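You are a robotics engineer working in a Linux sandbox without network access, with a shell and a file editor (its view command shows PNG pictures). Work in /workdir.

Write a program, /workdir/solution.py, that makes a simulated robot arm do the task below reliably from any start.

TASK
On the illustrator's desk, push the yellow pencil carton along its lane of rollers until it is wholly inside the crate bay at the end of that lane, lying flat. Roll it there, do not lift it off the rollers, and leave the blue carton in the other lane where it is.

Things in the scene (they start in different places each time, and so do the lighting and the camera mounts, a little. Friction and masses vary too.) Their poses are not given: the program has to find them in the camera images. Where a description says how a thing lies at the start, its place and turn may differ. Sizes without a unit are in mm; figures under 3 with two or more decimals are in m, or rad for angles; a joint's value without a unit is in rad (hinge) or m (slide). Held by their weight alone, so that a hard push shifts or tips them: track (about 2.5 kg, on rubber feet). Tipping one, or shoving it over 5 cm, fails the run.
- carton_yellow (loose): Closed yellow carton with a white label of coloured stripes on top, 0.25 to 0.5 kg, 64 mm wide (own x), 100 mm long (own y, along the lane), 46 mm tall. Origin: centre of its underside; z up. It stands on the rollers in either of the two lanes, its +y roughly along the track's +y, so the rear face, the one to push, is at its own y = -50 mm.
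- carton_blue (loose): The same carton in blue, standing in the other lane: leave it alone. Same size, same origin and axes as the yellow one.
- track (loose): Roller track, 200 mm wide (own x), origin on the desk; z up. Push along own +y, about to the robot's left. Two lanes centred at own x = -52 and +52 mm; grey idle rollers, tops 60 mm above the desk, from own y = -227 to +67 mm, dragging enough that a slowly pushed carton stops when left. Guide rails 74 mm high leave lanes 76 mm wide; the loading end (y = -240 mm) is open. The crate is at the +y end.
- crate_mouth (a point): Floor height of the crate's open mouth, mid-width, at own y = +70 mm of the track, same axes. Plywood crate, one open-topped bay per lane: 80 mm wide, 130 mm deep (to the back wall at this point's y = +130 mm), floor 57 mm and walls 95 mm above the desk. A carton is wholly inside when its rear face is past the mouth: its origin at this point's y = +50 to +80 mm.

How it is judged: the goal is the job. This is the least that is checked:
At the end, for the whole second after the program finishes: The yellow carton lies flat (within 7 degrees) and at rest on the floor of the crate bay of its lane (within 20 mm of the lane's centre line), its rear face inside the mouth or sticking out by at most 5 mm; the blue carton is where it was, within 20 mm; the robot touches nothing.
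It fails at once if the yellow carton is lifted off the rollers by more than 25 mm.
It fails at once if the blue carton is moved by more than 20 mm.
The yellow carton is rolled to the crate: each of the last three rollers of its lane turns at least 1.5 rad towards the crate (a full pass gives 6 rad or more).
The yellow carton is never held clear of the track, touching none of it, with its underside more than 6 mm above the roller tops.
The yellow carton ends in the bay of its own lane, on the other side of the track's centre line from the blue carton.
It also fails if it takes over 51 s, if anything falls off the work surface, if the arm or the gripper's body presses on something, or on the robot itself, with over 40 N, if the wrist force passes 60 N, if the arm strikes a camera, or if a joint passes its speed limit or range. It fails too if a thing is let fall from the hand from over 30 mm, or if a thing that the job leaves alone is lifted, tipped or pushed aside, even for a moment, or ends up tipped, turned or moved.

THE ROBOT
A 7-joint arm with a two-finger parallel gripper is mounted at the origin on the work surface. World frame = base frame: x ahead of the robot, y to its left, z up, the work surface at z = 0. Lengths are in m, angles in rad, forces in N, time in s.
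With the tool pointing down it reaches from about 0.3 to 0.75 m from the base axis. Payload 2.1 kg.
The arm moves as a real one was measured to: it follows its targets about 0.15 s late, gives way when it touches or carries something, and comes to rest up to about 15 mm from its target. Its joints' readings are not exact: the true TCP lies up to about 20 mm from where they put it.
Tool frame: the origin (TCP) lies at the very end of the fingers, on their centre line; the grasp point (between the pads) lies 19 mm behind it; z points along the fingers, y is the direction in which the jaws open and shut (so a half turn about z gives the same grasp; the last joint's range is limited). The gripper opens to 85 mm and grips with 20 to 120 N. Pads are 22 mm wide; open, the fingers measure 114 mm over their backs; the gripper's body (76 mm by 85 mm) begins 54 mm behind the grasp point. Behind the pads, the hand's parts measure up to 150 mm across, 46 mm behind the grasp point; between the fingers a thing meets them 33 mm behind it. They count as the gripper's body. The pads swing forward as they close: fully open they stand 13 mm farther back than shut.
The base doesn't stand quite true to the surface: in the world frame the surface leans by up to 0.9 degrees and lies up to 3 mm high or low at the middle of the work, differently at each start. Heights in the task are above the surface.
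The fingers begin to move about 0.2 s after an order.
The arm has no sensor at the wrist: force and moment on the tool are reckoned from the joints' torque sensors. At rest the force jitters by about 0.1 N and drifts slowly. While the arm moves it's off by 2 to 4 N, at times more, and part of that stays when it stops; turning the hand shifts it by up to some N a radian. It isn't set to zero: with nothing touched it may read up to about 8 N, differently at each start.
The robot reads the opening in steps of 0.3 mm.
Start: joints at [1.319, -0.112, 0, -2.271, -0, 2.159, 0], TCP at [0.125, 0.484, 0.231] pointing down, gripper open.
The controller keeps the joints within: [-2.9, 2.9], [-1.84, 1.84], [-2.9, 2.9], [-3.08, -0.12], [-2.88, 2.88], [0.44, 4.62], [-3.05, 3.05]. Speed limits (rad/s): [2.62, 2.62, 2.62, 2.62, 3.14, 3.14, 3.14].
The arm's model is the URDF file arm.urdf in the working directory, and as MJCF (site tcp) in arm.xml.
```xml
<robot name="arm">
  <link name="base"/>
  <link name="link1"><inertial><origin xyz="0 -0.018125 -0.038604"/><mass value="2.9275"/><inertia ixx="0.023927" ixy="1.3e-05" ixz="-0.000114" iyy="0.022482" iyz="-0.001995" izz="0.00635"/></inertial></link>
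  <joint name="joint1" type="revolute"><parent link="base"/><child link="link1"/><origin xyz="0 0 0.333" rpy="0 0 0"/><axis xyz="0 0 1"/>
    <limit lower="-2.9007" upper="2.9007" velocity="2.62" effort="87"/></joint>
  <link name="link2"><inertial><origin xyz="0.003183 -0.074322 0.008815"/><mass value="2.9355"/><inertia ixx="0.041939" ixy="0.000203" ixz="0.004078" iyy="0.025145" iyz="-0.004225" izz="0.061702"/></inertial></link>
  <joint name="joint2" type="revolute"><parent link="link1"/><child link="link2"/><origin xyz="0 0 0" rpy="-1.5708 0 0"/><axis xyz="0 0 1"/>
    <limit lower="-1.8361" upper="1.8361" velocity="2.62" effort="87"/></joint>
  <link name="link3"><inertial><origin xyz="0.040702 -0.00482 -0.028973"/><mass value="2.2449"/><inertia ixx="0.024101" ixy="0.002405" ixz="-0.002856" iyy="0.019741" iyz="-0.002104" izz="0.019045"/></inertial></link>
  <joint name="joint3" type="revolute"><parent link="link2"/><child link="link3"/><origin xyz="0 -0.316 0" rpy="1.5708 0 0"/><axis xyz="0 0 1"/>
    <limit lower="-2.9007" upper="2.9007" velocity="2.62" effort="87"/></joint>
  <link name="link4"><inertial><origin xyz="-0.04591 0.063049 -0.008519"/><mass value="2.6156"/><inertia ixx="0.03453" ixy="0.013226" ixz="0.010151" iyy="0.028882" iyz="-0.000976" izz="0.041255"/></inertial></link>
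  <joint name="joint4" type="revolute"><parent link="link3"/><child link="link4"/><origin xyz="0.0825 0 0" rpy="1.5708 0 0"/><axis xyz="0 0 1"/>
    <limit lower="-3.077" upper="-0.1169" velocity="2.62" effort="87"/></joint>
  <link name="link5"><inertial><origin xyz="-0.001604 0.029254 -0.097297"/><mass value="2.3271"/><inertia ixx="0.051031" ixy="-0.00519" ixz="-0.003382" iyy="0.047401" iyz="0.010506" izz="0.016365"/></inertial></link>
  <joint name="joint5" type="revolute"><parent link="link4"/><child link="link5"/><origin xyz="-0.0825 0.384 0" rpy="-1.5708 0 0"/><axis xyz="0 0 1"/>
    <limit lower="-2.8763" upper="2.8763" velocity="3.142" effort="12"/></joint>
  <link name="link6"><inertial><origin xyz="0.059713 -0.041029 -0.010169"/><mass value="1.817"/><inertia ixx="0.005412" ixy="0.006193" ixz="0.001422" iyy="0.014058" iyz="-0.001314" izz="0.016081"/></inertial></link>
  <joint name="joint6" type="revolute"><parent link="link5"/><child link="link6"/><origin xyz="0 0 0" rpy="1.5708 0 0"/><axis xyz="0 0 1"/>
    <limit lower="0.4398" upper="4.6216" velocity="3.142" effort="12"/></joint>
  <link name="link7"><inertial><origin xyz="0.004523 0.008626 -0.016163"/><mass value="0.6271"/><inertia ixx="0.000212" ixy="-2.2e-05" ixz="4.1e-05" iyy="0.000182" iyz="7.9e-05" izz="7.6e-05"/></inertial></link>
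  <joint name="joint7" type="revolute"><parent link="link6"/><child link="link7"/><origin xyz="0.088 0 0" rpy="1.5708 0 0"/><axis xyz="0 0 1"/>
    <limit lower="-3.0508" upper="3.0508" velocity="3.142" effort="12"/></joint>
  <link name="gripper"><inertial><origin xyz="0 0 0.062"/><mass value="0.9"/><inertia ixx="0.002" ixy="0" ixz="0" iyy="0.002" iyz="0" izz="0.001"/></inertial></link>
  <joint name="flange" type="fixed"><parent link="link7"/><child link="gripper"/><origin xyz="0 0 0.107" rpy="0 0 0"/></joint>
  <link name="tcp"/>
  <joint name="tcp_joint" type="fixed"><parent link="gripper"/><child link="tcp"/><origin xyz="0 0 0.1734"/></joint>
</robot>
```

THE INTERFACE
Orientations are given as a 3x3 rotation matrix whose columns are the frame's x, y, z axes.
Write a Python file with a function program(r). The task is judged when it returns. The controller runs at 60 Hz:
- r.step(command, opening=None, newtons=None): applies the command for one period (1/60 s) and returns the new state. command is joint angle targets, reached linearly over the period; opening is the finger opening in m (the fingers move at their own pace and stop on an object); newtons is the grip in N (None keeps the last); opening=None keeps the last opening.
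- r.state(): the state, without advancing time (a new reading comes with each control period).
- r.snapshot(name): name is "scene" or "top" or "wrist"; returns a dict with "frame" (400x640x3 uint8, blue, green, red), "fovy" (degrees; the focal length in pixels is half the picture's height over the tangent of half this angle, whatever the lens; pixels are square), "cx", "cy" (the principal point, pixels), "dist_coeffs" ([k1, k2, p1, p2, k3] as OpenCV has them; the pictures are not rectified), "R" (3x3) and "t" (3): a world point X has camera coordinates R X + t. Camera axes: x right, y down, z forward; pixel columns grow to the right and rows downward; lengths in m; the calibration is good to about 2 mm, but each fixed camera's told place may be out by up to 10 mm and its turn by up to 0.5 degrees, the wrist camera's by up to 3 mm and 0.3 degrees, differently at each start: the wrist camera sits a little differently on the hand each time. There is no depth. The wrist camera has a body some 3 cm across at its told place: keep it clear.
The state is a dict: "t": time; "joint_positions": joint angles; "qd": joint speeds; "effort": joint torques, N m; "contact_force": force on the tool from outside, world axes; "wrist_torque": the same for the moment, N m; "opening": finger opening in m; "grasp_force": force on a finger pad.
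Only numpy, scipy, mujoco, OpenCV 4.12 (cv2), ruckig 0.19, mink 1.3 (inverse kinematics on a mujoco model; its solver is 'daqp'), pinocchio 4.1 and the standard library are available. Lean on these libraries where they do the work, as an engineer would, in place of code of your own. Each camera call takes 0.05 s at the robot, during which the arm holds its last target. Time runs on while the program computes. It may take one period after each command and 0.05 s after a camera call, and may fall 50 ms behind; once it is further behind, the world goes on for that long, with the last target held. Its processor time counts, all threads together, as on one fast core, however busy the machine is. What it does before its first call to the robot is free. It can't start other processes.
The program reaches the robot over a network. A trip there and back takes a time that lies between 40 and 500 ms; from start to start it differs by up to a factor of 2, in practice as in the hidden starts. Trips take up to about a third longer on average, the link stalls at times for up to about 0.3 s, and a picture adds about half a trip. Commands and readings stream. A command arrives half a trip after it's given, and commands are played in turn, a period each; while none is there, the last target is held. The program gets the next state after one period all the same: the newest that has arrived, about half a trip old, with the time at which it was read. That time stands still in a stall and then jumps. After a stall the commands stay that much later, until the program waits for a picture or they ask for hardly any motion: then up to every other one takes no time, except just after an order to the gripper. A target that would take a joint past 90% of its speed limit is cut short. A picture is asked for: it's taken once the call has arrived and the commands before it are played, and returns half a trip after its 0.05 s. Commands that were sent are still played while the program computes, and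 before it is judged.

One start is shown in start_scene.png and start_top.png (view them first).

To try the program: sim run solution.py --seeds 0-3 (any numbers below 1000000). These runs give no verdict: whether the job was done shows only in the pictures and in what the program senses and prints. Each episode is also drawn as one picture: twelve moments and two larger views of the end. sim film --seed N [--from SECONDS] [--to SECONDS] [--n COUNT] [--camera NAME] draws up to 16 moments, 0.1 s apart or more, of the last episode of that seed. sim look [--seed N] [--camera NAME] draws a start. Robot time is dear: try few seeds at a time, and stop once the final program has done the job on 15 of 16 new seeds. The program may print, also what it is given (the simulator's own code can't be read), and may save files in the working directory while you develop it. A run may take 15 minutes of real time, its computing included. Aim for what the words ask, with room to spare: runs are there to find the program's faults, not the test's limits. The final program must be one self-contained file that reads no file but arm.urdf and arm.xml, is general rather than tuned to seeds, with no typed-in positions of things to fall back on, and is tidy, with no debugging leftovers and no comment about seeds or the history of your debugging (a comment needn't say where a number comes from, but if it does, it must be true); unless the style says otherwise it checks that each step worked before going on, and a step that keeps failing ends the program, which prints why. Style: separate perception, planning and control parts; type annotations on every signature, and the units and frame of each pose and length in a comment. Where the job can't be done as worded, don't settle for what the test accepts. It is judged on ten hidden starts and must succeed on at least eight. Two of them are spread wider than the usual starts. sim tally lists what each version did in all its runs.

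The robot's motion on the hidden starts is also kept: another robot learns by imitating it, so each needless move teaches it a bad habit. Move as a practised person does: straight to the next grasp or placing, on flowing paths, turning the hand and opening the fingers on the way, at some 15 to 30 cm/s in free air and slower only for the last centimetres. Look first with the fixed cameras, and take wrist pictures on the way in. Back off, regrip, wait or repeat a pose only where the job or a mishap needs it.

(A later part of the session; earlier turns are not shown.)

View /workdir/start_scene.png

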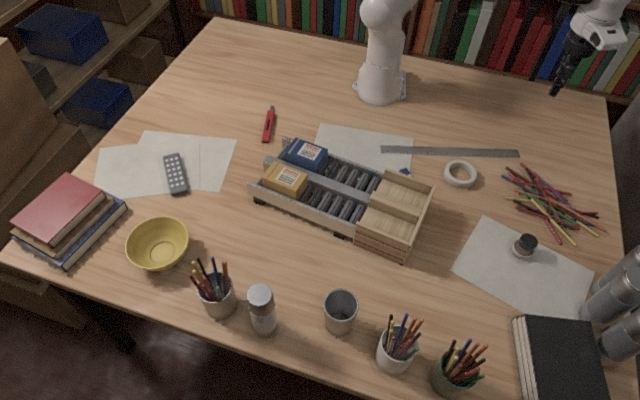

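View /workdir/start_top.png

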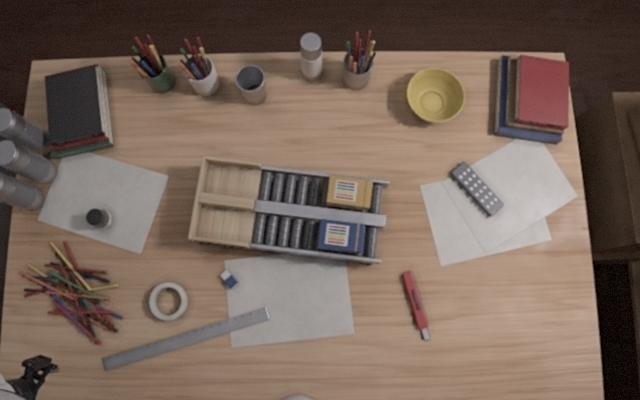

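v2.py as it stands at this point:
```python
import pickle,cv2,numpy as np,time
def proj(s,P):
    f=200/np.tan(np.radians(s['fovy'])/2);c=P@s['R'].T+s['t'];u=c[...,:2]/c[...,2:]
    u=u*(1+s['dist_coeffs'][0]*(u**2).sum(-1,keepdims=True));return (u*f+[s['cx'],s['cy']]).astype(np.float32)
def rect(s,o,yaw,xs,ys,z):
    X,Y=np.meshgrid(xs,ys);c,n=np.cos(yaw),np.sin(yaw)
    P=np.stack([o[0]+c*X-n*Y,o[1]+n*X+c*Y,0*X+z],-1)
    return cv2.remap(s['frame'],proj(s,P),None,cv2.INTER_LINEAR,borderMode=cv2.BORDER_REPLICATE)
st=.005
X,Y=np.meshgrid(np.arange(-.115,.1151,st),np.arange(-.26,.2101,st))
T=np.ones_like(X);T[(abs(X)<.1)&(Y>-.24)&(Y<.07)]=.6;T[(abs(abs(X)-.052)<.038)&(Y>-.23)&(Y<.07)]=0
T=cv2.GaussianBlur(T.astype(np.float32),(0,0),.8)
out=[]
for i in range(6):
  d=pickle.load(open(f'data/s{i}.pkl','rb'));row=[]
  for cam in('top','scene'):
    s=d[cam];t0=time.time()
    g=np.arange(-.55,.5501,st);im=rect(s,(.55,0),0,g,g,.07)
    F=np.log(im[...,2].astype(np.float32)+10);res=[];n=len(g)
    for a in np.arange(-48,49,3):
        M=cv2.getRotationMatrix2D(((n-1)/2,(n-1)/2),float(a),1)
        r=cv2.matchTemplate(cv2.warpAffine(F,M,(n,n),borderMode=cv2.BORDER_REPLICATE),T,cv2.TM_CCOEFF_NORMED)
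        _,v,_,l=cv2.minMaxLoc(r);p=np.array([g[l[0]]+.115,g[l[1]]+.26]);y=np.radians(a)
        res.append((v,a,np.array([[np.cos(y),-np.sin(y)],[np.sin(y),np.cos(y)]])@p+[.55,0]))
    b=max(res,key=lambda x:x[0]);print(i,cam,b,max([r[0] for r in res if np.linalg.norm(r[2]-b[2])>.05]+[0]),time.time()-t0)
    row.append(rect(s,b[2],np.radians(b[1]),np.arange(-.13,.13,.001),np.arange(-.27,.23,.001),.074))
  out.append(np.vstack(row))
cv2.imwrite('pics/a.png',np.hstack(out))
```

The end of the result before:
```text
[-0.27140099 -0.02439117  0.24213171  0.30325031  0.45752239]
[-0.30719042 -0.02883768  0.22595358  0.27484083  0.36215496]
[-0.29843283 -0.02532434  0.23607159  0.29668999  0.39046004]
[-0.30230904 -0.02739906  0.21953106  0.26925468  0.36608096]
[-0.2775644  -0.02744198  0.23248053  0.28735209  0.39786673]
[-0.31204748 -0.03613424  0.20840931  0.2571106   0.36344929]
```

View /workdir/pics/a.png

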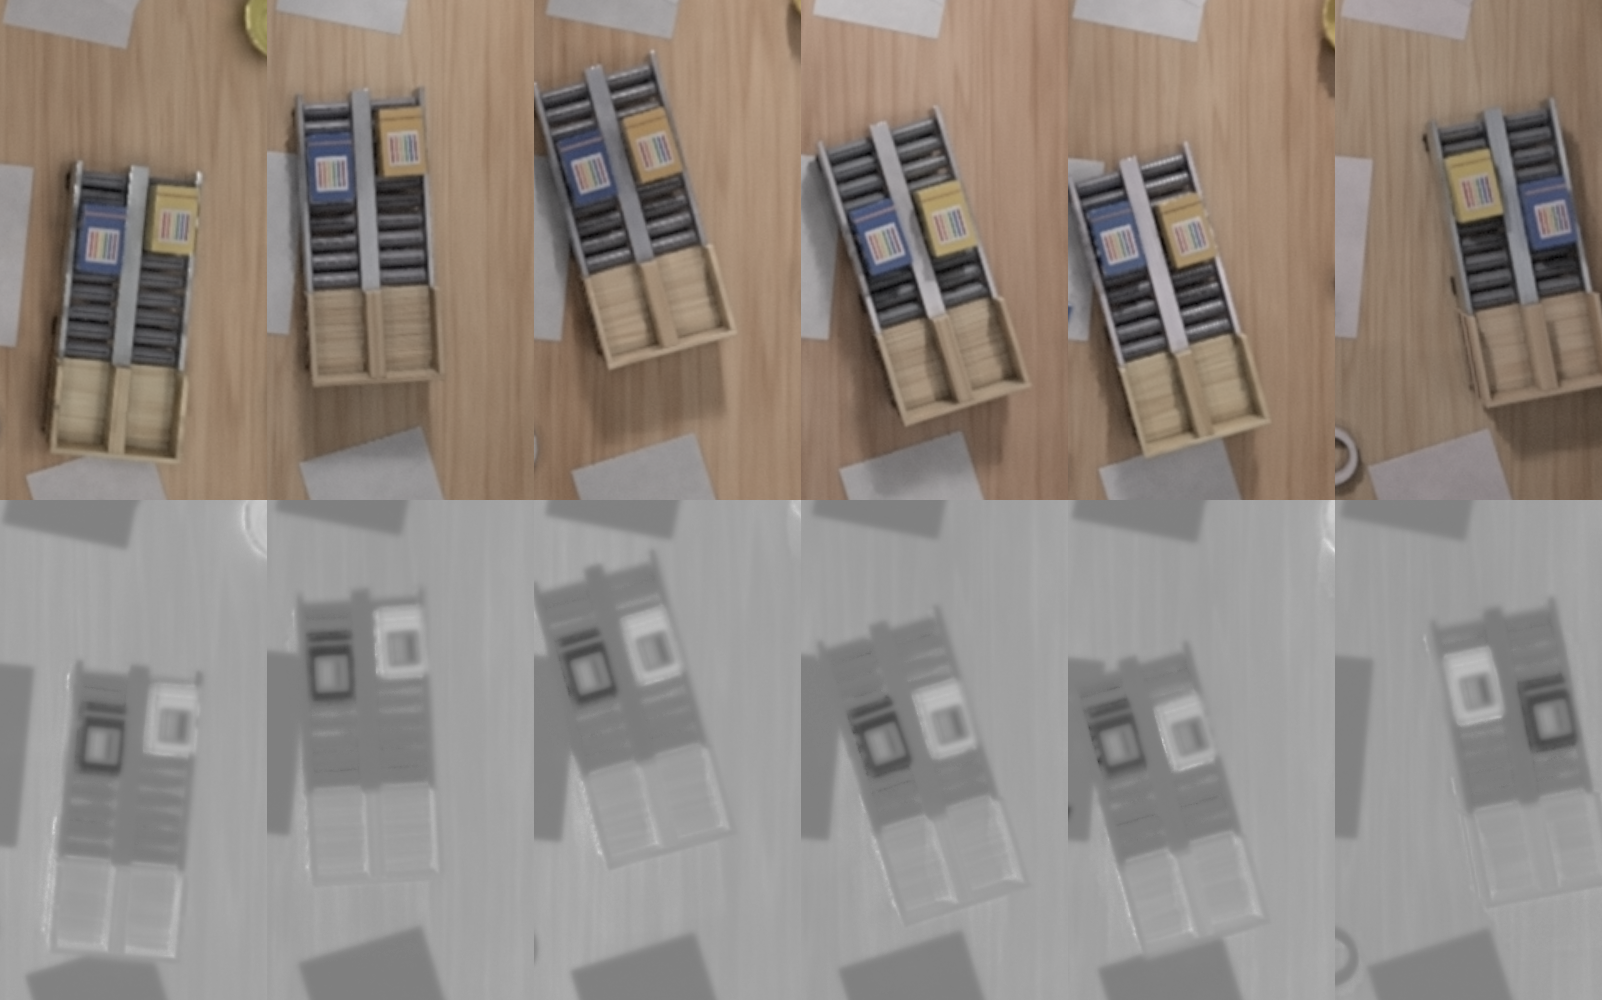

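```bash
cd /workdir; cat > base.py <<'E'
from __future__ import annotations
from dataclasses import dataclass
import cv2, mink, mujoco, numpy as np, ruckig
from scipy.spatial.transform import Rotation, Slerp
from scipy.interpolate import BPoly
cv2.setNumThreads(1)
def frame(pos,yaw):
    T=np.eye(4);T[:3,:3]=Rotation.from_euler('z',yaw).as_matrix();T[:3,3]=pos;return T
def apply(T,P): return np.asarray(P)@T[:3,:3].T+T[:3,3]
class View:
    def __init__(s,shot):
        s.R,s.t=shot['R'],shot['t'];s.f=200/np.tan(np.radians(shot['fovy'])/2);s.c=np.array([shot['cx'],shot['cy']]);s.k=shot['dist_coeffs']
        L=np.log(shot['frame'].astype(np.float32)+8)
        s.im=np.dstack([(L[...,1]+L[...,2])/2-L[...,0],L.mean(2)])
    def project(s,P):
        c=P@s.R.T+s.t;u=c[...,:2]/c[...,2:]
        return (u*(1+s.k[0]*(u**2).sum(-1,keepdims=True))*s.f+s.c)
    def rect(s,T,xs,ys,z):
        X,Y=np.meshgrid(xs,ys)
        return cv2.remap(s.im,s.project(apply(T,np.stack([X,Y,0*X+z],-1))).astype(np.float32),None,cv2.INTER_LINEAR)
def grid(h,st): return np.arange(-round(h/st),round(h/st)+1)*st
def find_carton(v,sign,T,hx,hy,yaws,st):
    xs,ys=grid(hx+.065,st),grid(hy+.065,st)
    im=sign*v.rect(T,xs,ys,.106)[...,0]
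    X,Y=np.meshgrid(grid(.065,st),grid(.065,st));best=(-9,)
    for a in yaws:
        U,V=np.cos(a)*X+np.sin(a)*Y,-np.sin(a)*X+np.cos(a)*Y
        body=(abs(U)<.032)&(abs(V)<.05);label=(abs(U)<.022)&(abs(V-.008)<.023);around=(abs(U)<.044)&(abs(V)<.062)&~body
        ring=body&~label
        K=ring/ring.sum()-.5*label/label.sum()-.5*around/around.sum()
        _,s,_,(i,j)=cv2.minMaxLoc(cv2.matchTemplate(im,K.astype(np.float32),cv2.TM_CCORR))
        if s>best[0]: best=(s,T@frame([xs[i]-X[0,0],ys[j]-Y[0,0],0],a))
    return best
def find_track(v):
    sb,B=find_carton(v,-1,frame([.55,0,0],0),.3,.45,np.radians(np.arange(-60,61,6)),.004)
    sy,Y=find_carton(v,1,B,.13,.2,np.radians(np.arange(-12,13,4)),.004)
    mid=(B[:3,3]+Y[:3,3])/2;d=B[:3,1]+Y[:3,1];yaw=np.arctan2(-d[0],d[1]);st=.003
    X,Yy=np.meshgrid(grid(.111,st),grid(.255,st));best=(-9,)
    lane=(abs(abs(X)-.052)<.038)&(Yy>-.23)&(Yy<.07);bed=(abs(X)<.1)&(Yy>-.24)&(Yy<.07)
    K=np.dstack([-.25*bed,-.6*lane]).astype(np.float32)
    xs,ys=grid(.126,st),grid(.405,st)
    for a in yaw+np.radians(np.arange(-9,10,1.5)):
        T=frame(mid,a)@frame([0,.12,0],0)
        im=v.rect(T,xs,ys,.068)
        P=apply(T,np.stack([*np.meshgrid(xs,ys),np.zeros(im.shape[:2])],-1))
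        for C in(B,Y):
            q=apply(np.linalg.inv(C),P);m=(abs(q[...,0])<.036)&(abs(q[...,1])<.054)
            im[m]=np.percentile(im[::4,::4].reshape(-1,2),15,axis=0)
        im[...,0]*=2;
        _,s,_,(i,j)=cv2.minMaxLoc(cv2.matchTemplate(im,K*np.float32([2,1]),cv2.TM_CCOEFF_NORMED))
        if s>best[0]:best=(s,T@frame([xs[i]-X[0,0],ys[j]-Yy[0,0],0],0))
    return best[1],Y,B,(sb,sy,best[0])
E
cat > v4.py <<'E'
from base import *
import pickle,time
exec(open('v2.py').read().split('st=.005')[0])
out=[]
for i in range(6):
  d=pickle.load(open(f'data/s{i}.pkl','rb'));row=[]
  for cam in('top','scene'):
    t=time.time();v=View(d[cam]);T,Y,B,sc=find_track(v);yaw=np.arctan2(T[1,0],T[0,0])
    print(i,cam,T[:2,3].round(4),np.degrees(yaw).round(1),(np.linalg.inv(T)@Y)[:2,3].round(3),(np.linalg.inv(T)@B)[:2,3].round(3),np.round(sc,2),round(time.time()-t,2))
    row.append(rect(d[cam],T[:2,3],yaw,np.arange(-.13,.13,.001),np.arange(-.27,.23,.001),.074))
  out.append(np.vstack(row))
cv2.imwrite('pics/a.png',np.hstack(out))
E
python3 v4.py
```

View /workdir/pics/a.png

```text
0 top [0.5502 0.1335] 3.5 [ 0.05  -0.154] [-0.056 -0.122] [0.2  0.17 0.71] 0.6
0 scene [ 0.8632 -0.3896] -1.5 [ 0.042 -0.105] [-0.012 -0.063] [0.17 0.17 0.16] 0.49
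1 top [0.5127 0.0197] -5.5 [ 0.049 -0.15 ] [-0.055 -0.126] [0.23 0.19 0.69] 0.55
1 scene [0.5094 0.03  ] -1.0 [ 0.059 -0.153] [-0.053 -0.123] [0.22 0.18 0.64] 0.47
2 top [ 0.5069 -0.024 ] -16.0 [ 0.047 -0.098] [-0.053 -0.094] [0.21 0.2  0.7 ] 0.43
2 scene [ 0.4915 -0.009 ] -13.0 [ 0.054 -0.101] [-0.042 -0.091] [0.18 0.18 0.7 ] 0.35
3 top [0.5418 0.0594] -17.5 [ 0.047 -0.067] [-0.053 -0.071] [0.21 0.19 0.68] 0.35
3 scene [0.5154 0.065 ] -16.0 [ 0.058 -0.073] [-0.046 -0.077] [0.16 0.18 0.64] 0.32
4 top [0.5067 0.1098] -16.0 [ 0.047 -0.101] [-0.053 -0.121] [0.19 0.18 0.68] 0.39
4 scene [0.4891 0.112 ] -12.5 [ 0.059 -0.114] [-0.053 -0.126] [0.16 0.17 0.66] 0.31
5 top [0.638  0.0391] -10.0 [-0.059 -0.12 ] [ 0.047 -0.06 ] [0.21 0.21 0.73] 0.42
5 scene [0.6186 0.0355] 51.0 [ 0.004 -0.133] [-0.01  -0.095] [0.19 0.18 0.41] 0.33
```

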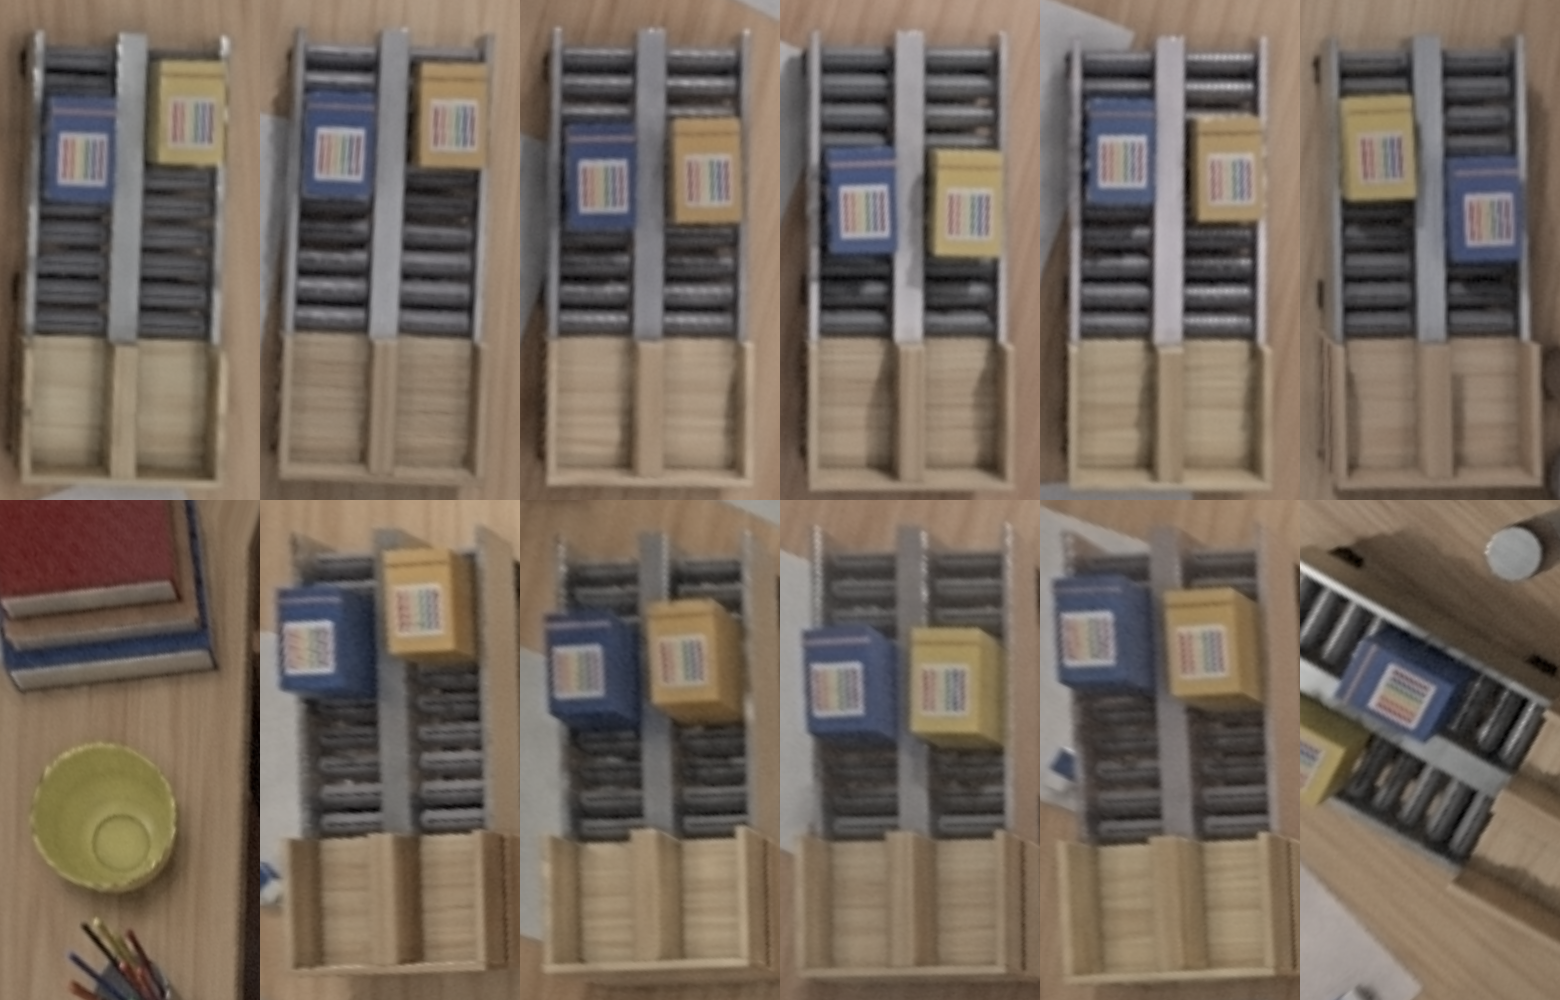

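```bash
cd /workdir; cat base.py > dry.py; cat >> dry.py <<'E'
import pickle,time
def program(r):
    m=mujoco.MjModel.from_xml_path('arm.xml');cfg=mink.Configuration(m)
    task=mink.FrameTask('tcp','site',1.,1.,lm_damping=1e-3);post=mink.PostureTask(m,[0,0,.03,0,0,0,0])
    s=r.state();cfg.update(s['joint_positions']);post.set_target(s['joint_positions'])
    D={'top':r.snapshot('top'),'log':[],'wrist':[]}
    T,Y,B,sc=find_track(View(D['top']));y=(np.linalg.inv(T)@Y)[:3,3];lx=np.sign(y[0])*.052
    c,n=np.cos(np.radians(15)),np.sin(np.radians(15))
    zt=np.array([0,n,-c]);xt=np.array([0,-c,-n]);Rg=T[:3,:3]@np.column_stack([xt,np.cross(zt,xt),zt])
    def go(p,R,dur,close=None):
        X=cfg.get_transform_frame_to_world('tcp','site').as_matrix();R0=X[:3,:3]
        yaw=(np.arctan2(R[1,1],R[0,1])-np.arctan2(R0[1,1],R0[0,1])+1)%(-2*np.pi)-1 if close else 0
        Rz=lambda a:Rotation.from_euler('z',a).as_matrix()
        rv=Rotation.from_matrix((Rz(yaw)@R0).T@R).as_rotvec()
        for u in np.linspace(0,1,int(dur*60)):
            u=u*u*(3-2*u);G=np.eye(4);G[:3,3]=X[:3,3]+(p-X[:3,3])*u;G[:3,:3]=Rz(yaw*u)@R0@Rotation.from_rotvec(rv*u).as_matrix()
            task.set_target(mink.SE3.from_matrix(G))
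            for _ in range(2):cfg.integrate_inplace(mink.solve_ik(cfg,[task,post],1/60,'daqp',1e-6),1/60)
            D['log'].append((cfg.q.copy(),r.step(cfg.q,0.)))
    def shot(): D['wrist'].append((r.snapshot('wrist'),r.state(),len(D['log'])))
    go(apply(T,[lx,y[1]-.02,.22]),Rg,3.5,True);shot()
    go(apply(T,[lx,y[1]-.08,.14]),Rg,1.2);shot()
    go(apply(T,[lx,.075,.14]),Rg,3);go(apply(T,[lx,.075,.14]),Rg,1);shot()
    go(apply(T,[lx,.04,.22]),Rg,1);shot()
    pickle.dump(D,open('data/d_%.3f.pkl'%T[0,3],'wb'))
E
sim run dry.py --seeds 0,5 || (sim run dry.py --seeds 0; sim run dry.py --seeds 5); ls data
```

```text
seed 0: ran (12.64 s, 0.15 s of it while the program computed)
  peaks (forces smoothed over 0.04 s; joint_speed as a share of its limit): {'wrist_N': 0.73, 'joint_speed': 0.3}
seed 5: ran (12.3 s, 0.08 s of it while the program computed)
  peaks (forces smoothed over 0.04 s; joint_speed as a share of its limit): {'wrist_N': 0.75, 'joint_speed': 0.32}
seed 0 drawn, picture: /workdir/pics/film_8_0.png
seed 5 drawn, picture: /workdir/pics/film_8_5.png
2 run
d_0.542.pkl
d_0.638.pkl
s0.pkl
s1.pkl
s2.pkl
s3.pkl
s4.pkl
s5.pkl
```

```bash
cd /workdir; cat > v5.py <<'E'
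import pickle,cv2,numpy as np,mujoco,glob
np.set_printoptions(precision=1,suppress=True,linewidth=150)
m=mujoco.MjModel.from_xml_path('arm.xml');D=mujoco.MjData(m)
def fk(q):
    D.qpos[:]=q;mujoco.mj_kinematics(m,D);return D.site_xpos[0].copy()*1000
cols=[]
for f in sorted(glob.glob('data/d_*')):
    d=pickle.load(open(f,'rb'));cols.append(np.vstack([w[0]['frame'] for w in d['wrist']]))
    for i,(q,s) in enumerate(d['log']):
        if i%15==0 and i>150: print(i,round(s['t'],2),fk(q),fk(s['joint_positions'])-fk(q),s['contact_force'],(s['joint_positions']-q)*1000)
    for w,s,i in d['wrist']: print('shot',i,s['t'],fk(s['joint_positions'])-fk(d['log'][i-1][0]))
cv2.imwrite('pics/a.png',np.hstack(cols))
E
python3 v5.py
```

View /workdir/pics/a.png

View /workdir/pics/film_8_0.png

```text
165 3.13 [514.7  20.2 221.1] [-57.7  52.3   0.5] [ 2.1 -5.4 -5.4] [ 153.9 -122.4  -18.3 -124.3  -81.7  -32.  -255. ]
180 3.39 [542.  -12.2 220.5] [-47.3  39.8  -0.4] [-0.2 -4.4 -5.7] [ 106.2  -99.   -18.3 -104.7  -64.9  -36.6 -222. ]
195 3.63 [559.4 -32.9 220.1] [-35.9  27.   -1.1] [ 0.5 -5.4 -5.9] [  70.6  -72.7  -18.3  -79.5  -48.1  -33.4 -173.2]
210 4.22 [565.1 -39.7 220. ] [-7.8 -2.3 -2.9] [-0.7 -4.1 -5.7] [ 16.1  -6.4 -18.2 -10.3 -18.2 -11.8 -25.7]
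225 4.46 [563.  -46.3 210.8] [-5.3  5.5  6.3] [-1.2 -5.6 -6.9] [ 27.3 -14.6 -16.2   3.4 -22.3 -29.5   1.8]
240 4.7 [558.1 -61.7 189.2] [-0.8 17.8 25.5] [-0.7 -3.9 -3.9] [ 48.2 -34.2 -16.2  29.6 -34.1 -68.6  47.5]
255 4.96 [552.5 -79.5 164.3] [ 2.2 21.2 31.2] [-1.  -4.5 -4.9] [ 55.2 -38.5 -16.2  41.4 -46.2 -86.6  92.8]
270 5.21 [548.2 -93.2 145.2] [ 0.6 16.6 23.9] [-0.8 -4.9 -3.9] [ 46.5 -33.3 -16.2  29.2 -44.3 -73.8  85.9]
285 5.75 [547.1 -96.7 140. ] [-4.3 -1.7 -2.5] [ 0.1 -5.4 -4.5] [ 14.2   7.9 -16.1  11.1 -25.7 -24.9  27.4]
300 6.01 [548.9 -90.9 140. ] [-5.6 -6.7 -2.4] [-0.1 -5.6 -5.2] [  2.8   7.5 -14.4  11.1 -26.5 -26.9  17.3]
315 6.26 [553.  -77.9 140. ] [ -8.9 -16.8  -2.3] [-0.2 -7.1 -6.5] [-22.3   5.7  -9.5  10.1 -26.8 -33.3  -5.4]
330 6.5 [558.9 -59.3 140. ] [-11.8 -25.2  -1.7] [-1.5 -8.  -5.3] [-50.2   1.7   0.5   6.6 -23.9 -39.1 -38.2]
345 6.76 [566.1 -36.6 140. ] [-13.7 -29.5  -0.9] [-2.1 -7.  -6.1] [-60.7  -5.7   2.2  -1.1 -19.4 -40.8 -66.6]
360 7.02 [574.1 -11.2 140. ] [-15.9 -31.7  -0.7] [-0.6 -7.9 -6.6] [-65.1 -15.4   3.4 -14.1 -17.9 -37.2 -73.9]
375 7.26 [582.4  15.4 140. ] [-19.  -35.1  -1.3] [-0.3 -7.4 -6.4] [-70.1 -26.8   4.3 -32.2 -15.9 -29.8 -81. ]
390 7.51 [590.7  41.6 140. ] [-19.6 -35.   -0.7] [-0.2 -6.  -5.3] [-68.2 -35.    5.  -43.  -13.5 -25.2 -81. ]
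405 7.76 [598.4  65.9 140. ] [-19.  -33.   -0.9] [ 0.  -6.9 -5.4] [-62.7 -37.5   5.3 -47.9 -10.2 -21.4 -77.9]
420 8.02 [605.  87. 140.] [-17.4 -28.1  -0.9] [-0.3 -7.  -5.2] [-52.6 -36.8   5.3 -48.1  -6.3 -17.9 -70.3]
435 8.26 [610.1 103.1 140. ] [-15.7 -22.8  -0.9] [-1.  -7.4 -5.5] [-42.8 -33.9   5.3 -45.2  -2.6 -15.5 -62.1]
450 8.5 [613.2 112.9 140. ] [-13.1 -15.2  -1. ] [ 0.1 -6.5 -5.7] [-30.3 -26.7   5.3 -36.2  -0.2 -14.3 -49.8]
465 8.76 [613.9 115.2 140. ] [-9.6 -5.1 -1.2] [-0.  -7.  -6.3] [-14.3 -15.    5.3 -20.5   0.4 -14.1 -32.3]
480 9.01 [613.9 115.2 140. ] [-7.6 -0.7 -1.5] [-1.7 -7.7 -5.1] [ -7.6  -8.2   5.3 -11.8   0.4 -14.1 -24.3]
495 9.25 [613.9 115.2 140. ] [-7.4 -0.7 -1.5] [-2.1 -7.9 -5. ] [ -7.6  -7.7   5.3 -11.3   0.4 -14.2 -24.1]
510 9.45 [613.9 115.2 140. ] [-7.4 -0.7 -1.5] [-2.  -7.5 -5.1] [ -7.6  -7.7   5.3 -11.3   0.4 -14.1 -24.1]
525 10.03 [613.8 115.  140.6] [-7.3 -0.5 -2.1] [-1.9 -8.1 -5. ] [ -7.1  -6.4   5.3 -11.2   0.9 -13.  -24.2]
540 10.28 [611.6 107.8 157.8] [ -5.    6.7 -19.3] [-1.7 -8.2 -4.9] [  6.9  28.1   5.3 -10.1  12.2  22.  -26.8]
555 10.53 [607.7  95.6 187.1] [  3.9  17.6 -43.5] [-2.4 -5.3 -7.6] [ 30.8  81.4   2.6  -5.3  29.7  84.3 -29.3]
570 10.78 [604.4  84.9 212.7] [ 12.4  17.5 -43.2] [-0.8 -4.8 -7. ] [ 35.   83.1  -1.  -10.4  36.9 115.7 -30.6]
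shot 210 4.2 [-8.  -2.3 -2.9]
shot 282 5.6917 [-4.4 -1.5 -2.3]
shot 522 9.9667 [-7.4 -0.7 -1.5]
shot 582 11.2667 [ 4.2  2.2 -3.5]
165 3.01 [512.4 -24.3 221.1] [-49.8  51.1  -0.2] [ 2.6 -6.2 -1.3] [ 146.7 -136.2  -19.2 -150.6  -76.1   11.9 -216.4]
180 3.26 [539.5 -59.8 220.5] [-42.6  39.8  -0.5] [ 0.2 -4.5 -1.2] [ 104.5 -112.1  -19.2 -128.9  -63.6   -0.9 -193.4]
195 3.5 [556.8 -82.5 220.1] [-33.3  26.8  -1. ] [ 1.8 -5.8 -2.4] [  69.7  -80.8  -19.3  -95.3  -48.3  -11.2 -151.2]
210 4.08 [562.5 -89.9 220. ] [-7.6 -2.  -2.9] [ 1.  -6.8 -0.6] [ 16.5  -6.4 -18.2 -11.2 -17.7  -8.6 -25.5]
225 4.32 [561.3 -96.7 210.8] [-5.9  5.8  6.4] [ 0.7 -7.9 -1.3] [ 27.6 -18.2 -16.3  -2.6 -20.1 -24.9  -0.8]
240 4.58 [ 558.5 -112.6  189.2] [-3.8 16.  22.8] [ 2.1 -6.5  1.8] [ 44.  -40.4 -16.3  11.4 -26.8 -57.2  39.8]
255 4.83 [ 555.2 -131.   164.3] [-2.1 17.5 25.5] [ 1.3 -6.2  0.8] [ 47.5 -42.  -16.3  17.4 -34.4 -67.6  73.5]
270 5.08 [ 552.7 -145.2  145.2] [-3.  12.8 18.5] [ 2.1 -6.   0.2] [ 39.1 -32.7 -16.3  11.1 -33.3 -56.3  65.2]
285 5.55 [ 552.1 -148.8  140. ] [-5.  -1.9 -2.6] [ 2.9 -8.2 -0.9] [ 14.8   6.9 -16.3   9.1 -24.4 -22.2  25.9]
300 5.78 [ 553.4 -141.3  140. ] [-5.7 -8.5 -2.5] [ 2.7 -9.1 -0.7] [  1.6  10.6 -14.4  15.2 -26.5 -26.3  15.2]
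315 6.05 [ 556.3 -124.8  140. ] [ -7.  -19.9  -2.2] [ 3.3 -8.8 -1.5] [-28.   17.9  -6.2  27.3 -28.1 -37.9  -9.1]
330 6.31 [ 560.5 -101.   140. ] [ -6.5 -27.5  -2.7] [ 1.5 -9.6 -1.1] [-51.7  26.    2.   38.5 -25.5 -48.2 -44.7]
345 6.55 [565.6 -71.9 140. ] [ -6.  -33.4  -4.7] [ 0.9 -9.8 -1. ] [-64.5  32.4   3.6  42.8 -24.5 -51.7 -66.6]
360 6.8 [571.4 -39.5 140. ] [ -5.9 -36.7  -5.3] [  2.1 -10.3  -1.4] [-72.2  30.9   5.   39.8 -24.2 -53.1 -74.7]
375 7.06 [577.3  -5.6 140. ] [ -6.2 -36.7  -4.8] [ 1.7 -9.2 -0.9] [-73.6  22.7   6.   29.5 -22.6 -51.  -76.9]
390 7.3 [583.2  27.9 140. ] [ -6.9 -37.1  -4.5] [ 1.1 -8.9 -2.4] [-74.3  14.1   6.6  18.3 -20.7 -47.8 -79.2]
405 7.55 [588.7  59.  140. ] [ -8.  -34.4  -3.2] [ 2.  -9.  -1.7] [-68.7   1.7   6.9   3.6 -18.4 -42.3 -75.7]
420 7.8 [593.5  85.9 140. ] [-10.2 -30.2  -1.9] [ 1.3 -9.1 -1.3] [-59.1 -12.5   6.9 -14.2 -16.4 -33.2 -68.4]
435 8.06 [597.1 106.5 140. ] [-12.3 -23.5  -1. ] [ 1.8 -9.2 -1.1] [-45.  -23.9   6.9 -30.  -14.9 -21.6 -56.1]
450 8.3 [599.3 119.  140. ] [-11.1 -15.9  -1. ] [ 2.1 -8.9 -1.5] [-31.3 -21.5   6.9 -27.8 -13.6 -16.7 -42.7]
465 8.55 [599.8 122.  140. ] [-8.7 -5.7 -1.5] [ 2.3 -8.4 -0.7] [-14.3 -12.1   6.9 -16.4 -13.3 -14.5 -24.8]
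480 8.81 [599.8 122.  140. ] [-7.6 -2.1 -1.7] [ 1.4 -9.3 -0.5] [ -8.5  -7.7   6.9 -10.8 -13.3 -14.2 -18. ]
495 9.06 [599.8 122.  140. ] [-7.5 -2.1 -1.7] [ 1.3 -9.2 -0.6] [ -8.5  -7.6   6.9 -10.8 -13.3 -14.2 -17.9]
510 9.3 [599.8 122.  140. ] [-7.5 -2.1 -1.7] [ 1.6 -8.9 -0.1] [ -8.5  -7.6   6.9 -10.8 -13.3 -14.2 -17.9]
525 9.78 [599.8 121.7 140.6] [-7.5 -1.8 -2.3] [ 1.9 -8.9  0. ] [ -8.   -6.5   6.9 -10.8 -12.8 -12.9 -18. ]
540 10.03 [598.5 114.3 157.8] [ -5.9   5.6 -19.3] [ 2.  -9.  -0.6] [  6.8  25.7   6.9 -13.1  -0.9  23.7 -20.7]
555 10.28 [596.3 101.7 187.1] [  4.8  14.3 -39. ] [ 1.8 -7.2 -3.7] [ 29.8  70.4   1.4 -10.6  17.2  88.5 -23.5]
570 10.53 [594.3  90.7 212.7] [  9.6  14.9 -36.2] [ 1.  -7.1 -3.7] [ 30.9  63.5  -1.  -18.5  29.9 105.1 -24.8]
shot 210 4.05 [-7.8 -2.  -2.9]
shot 282 5.4917 [-5.  -1.5 -2.1]
shot 522 9.7083 [-7.5 -2.1 -1.7]
shot 582 10.9417 [ 4.4  2.4 -3.9]
```

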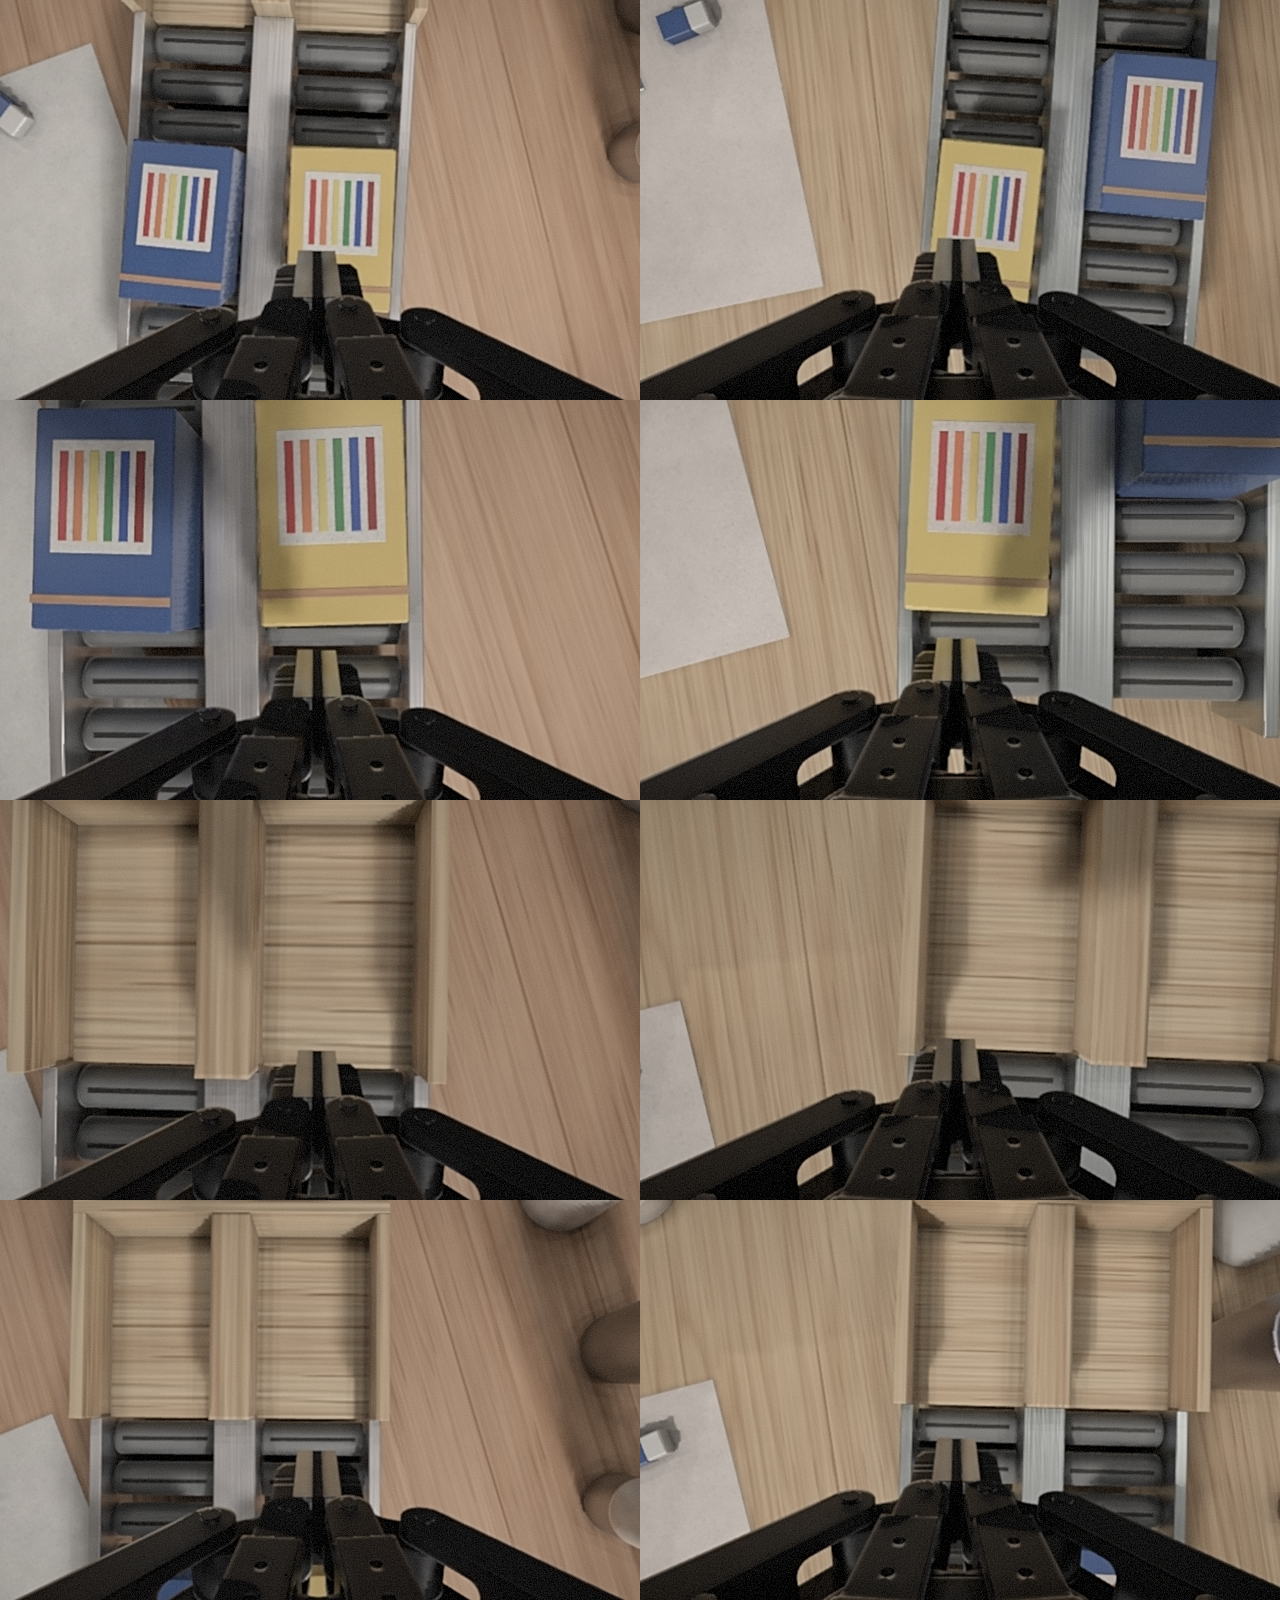

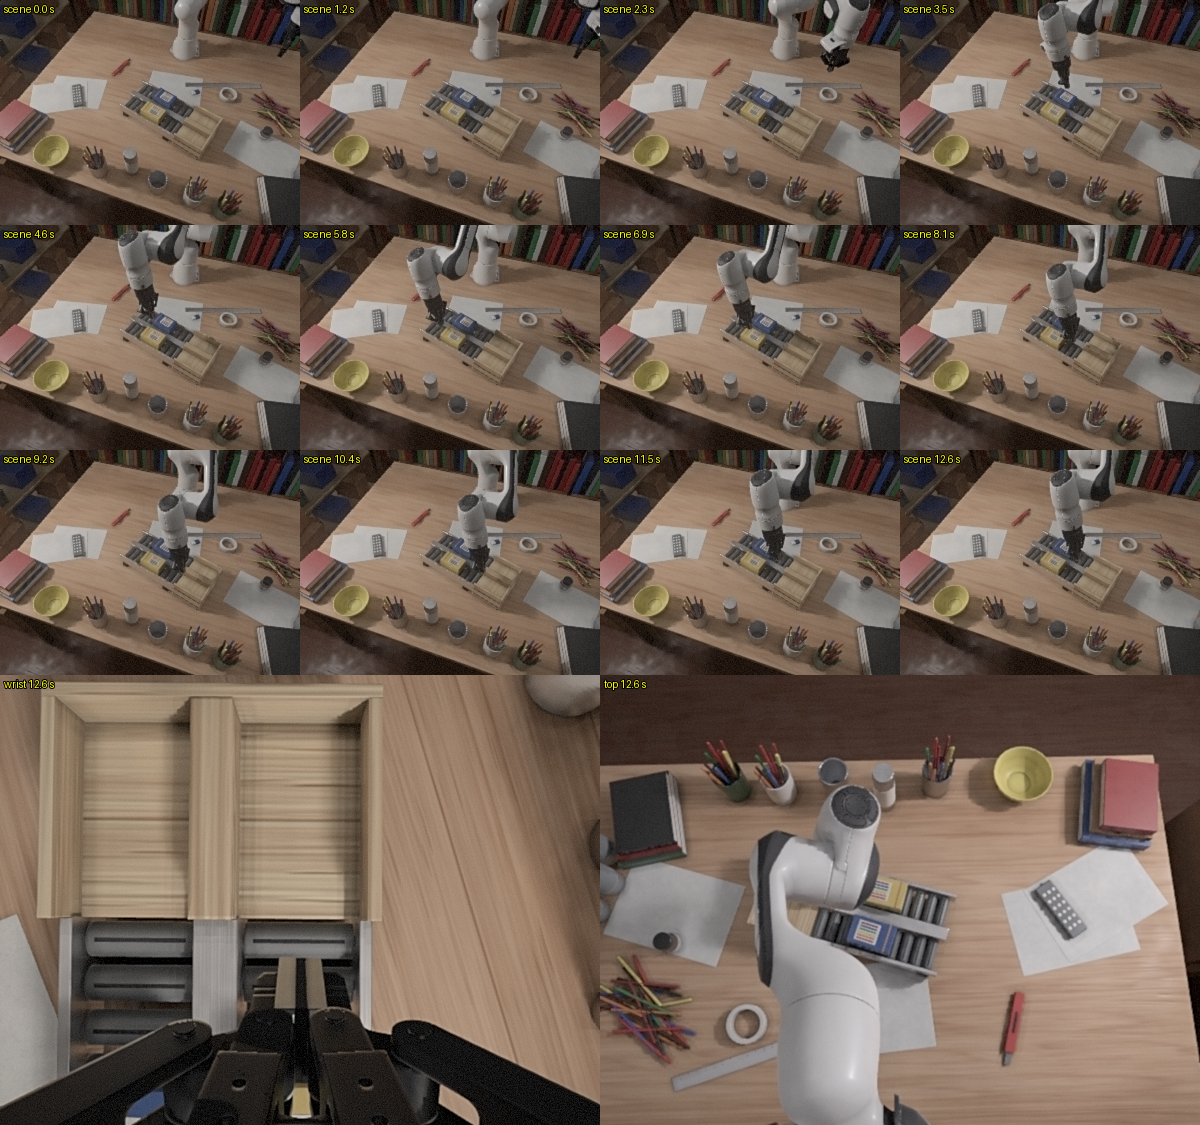

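```bash
cd /workdir; cat > v6.py <<'E'
from base import *
import pickle,glob
rows=[]
for f in sorted(glob.glob('data/d_*')):
    d=pickle.load(open(f,'rb'));x0=50 if '542' in f else 230
    for k,(a,b) in ((0,(0,170)),(3,(170,290))):
        v=View(d['wrist'][k][0]);im=d['wrist'][k][0]['frame'][a:b,x0:x0+390]
        w=np.repeat(np.clip(128+250*v.im[a:b,x0:x0+390,:1],0,255),3,2).astype(np.uint8)
        rows.append(cv2.resize(np.hstack([im,w]),None,fx=2.4,fy=2.4,interpolation=cv2.INTER_CUBIC))
cv2.imwrite('pics/a.png',np.vstack(rows))
E
python3 v6.py
```

View /workdir/pics/a.png

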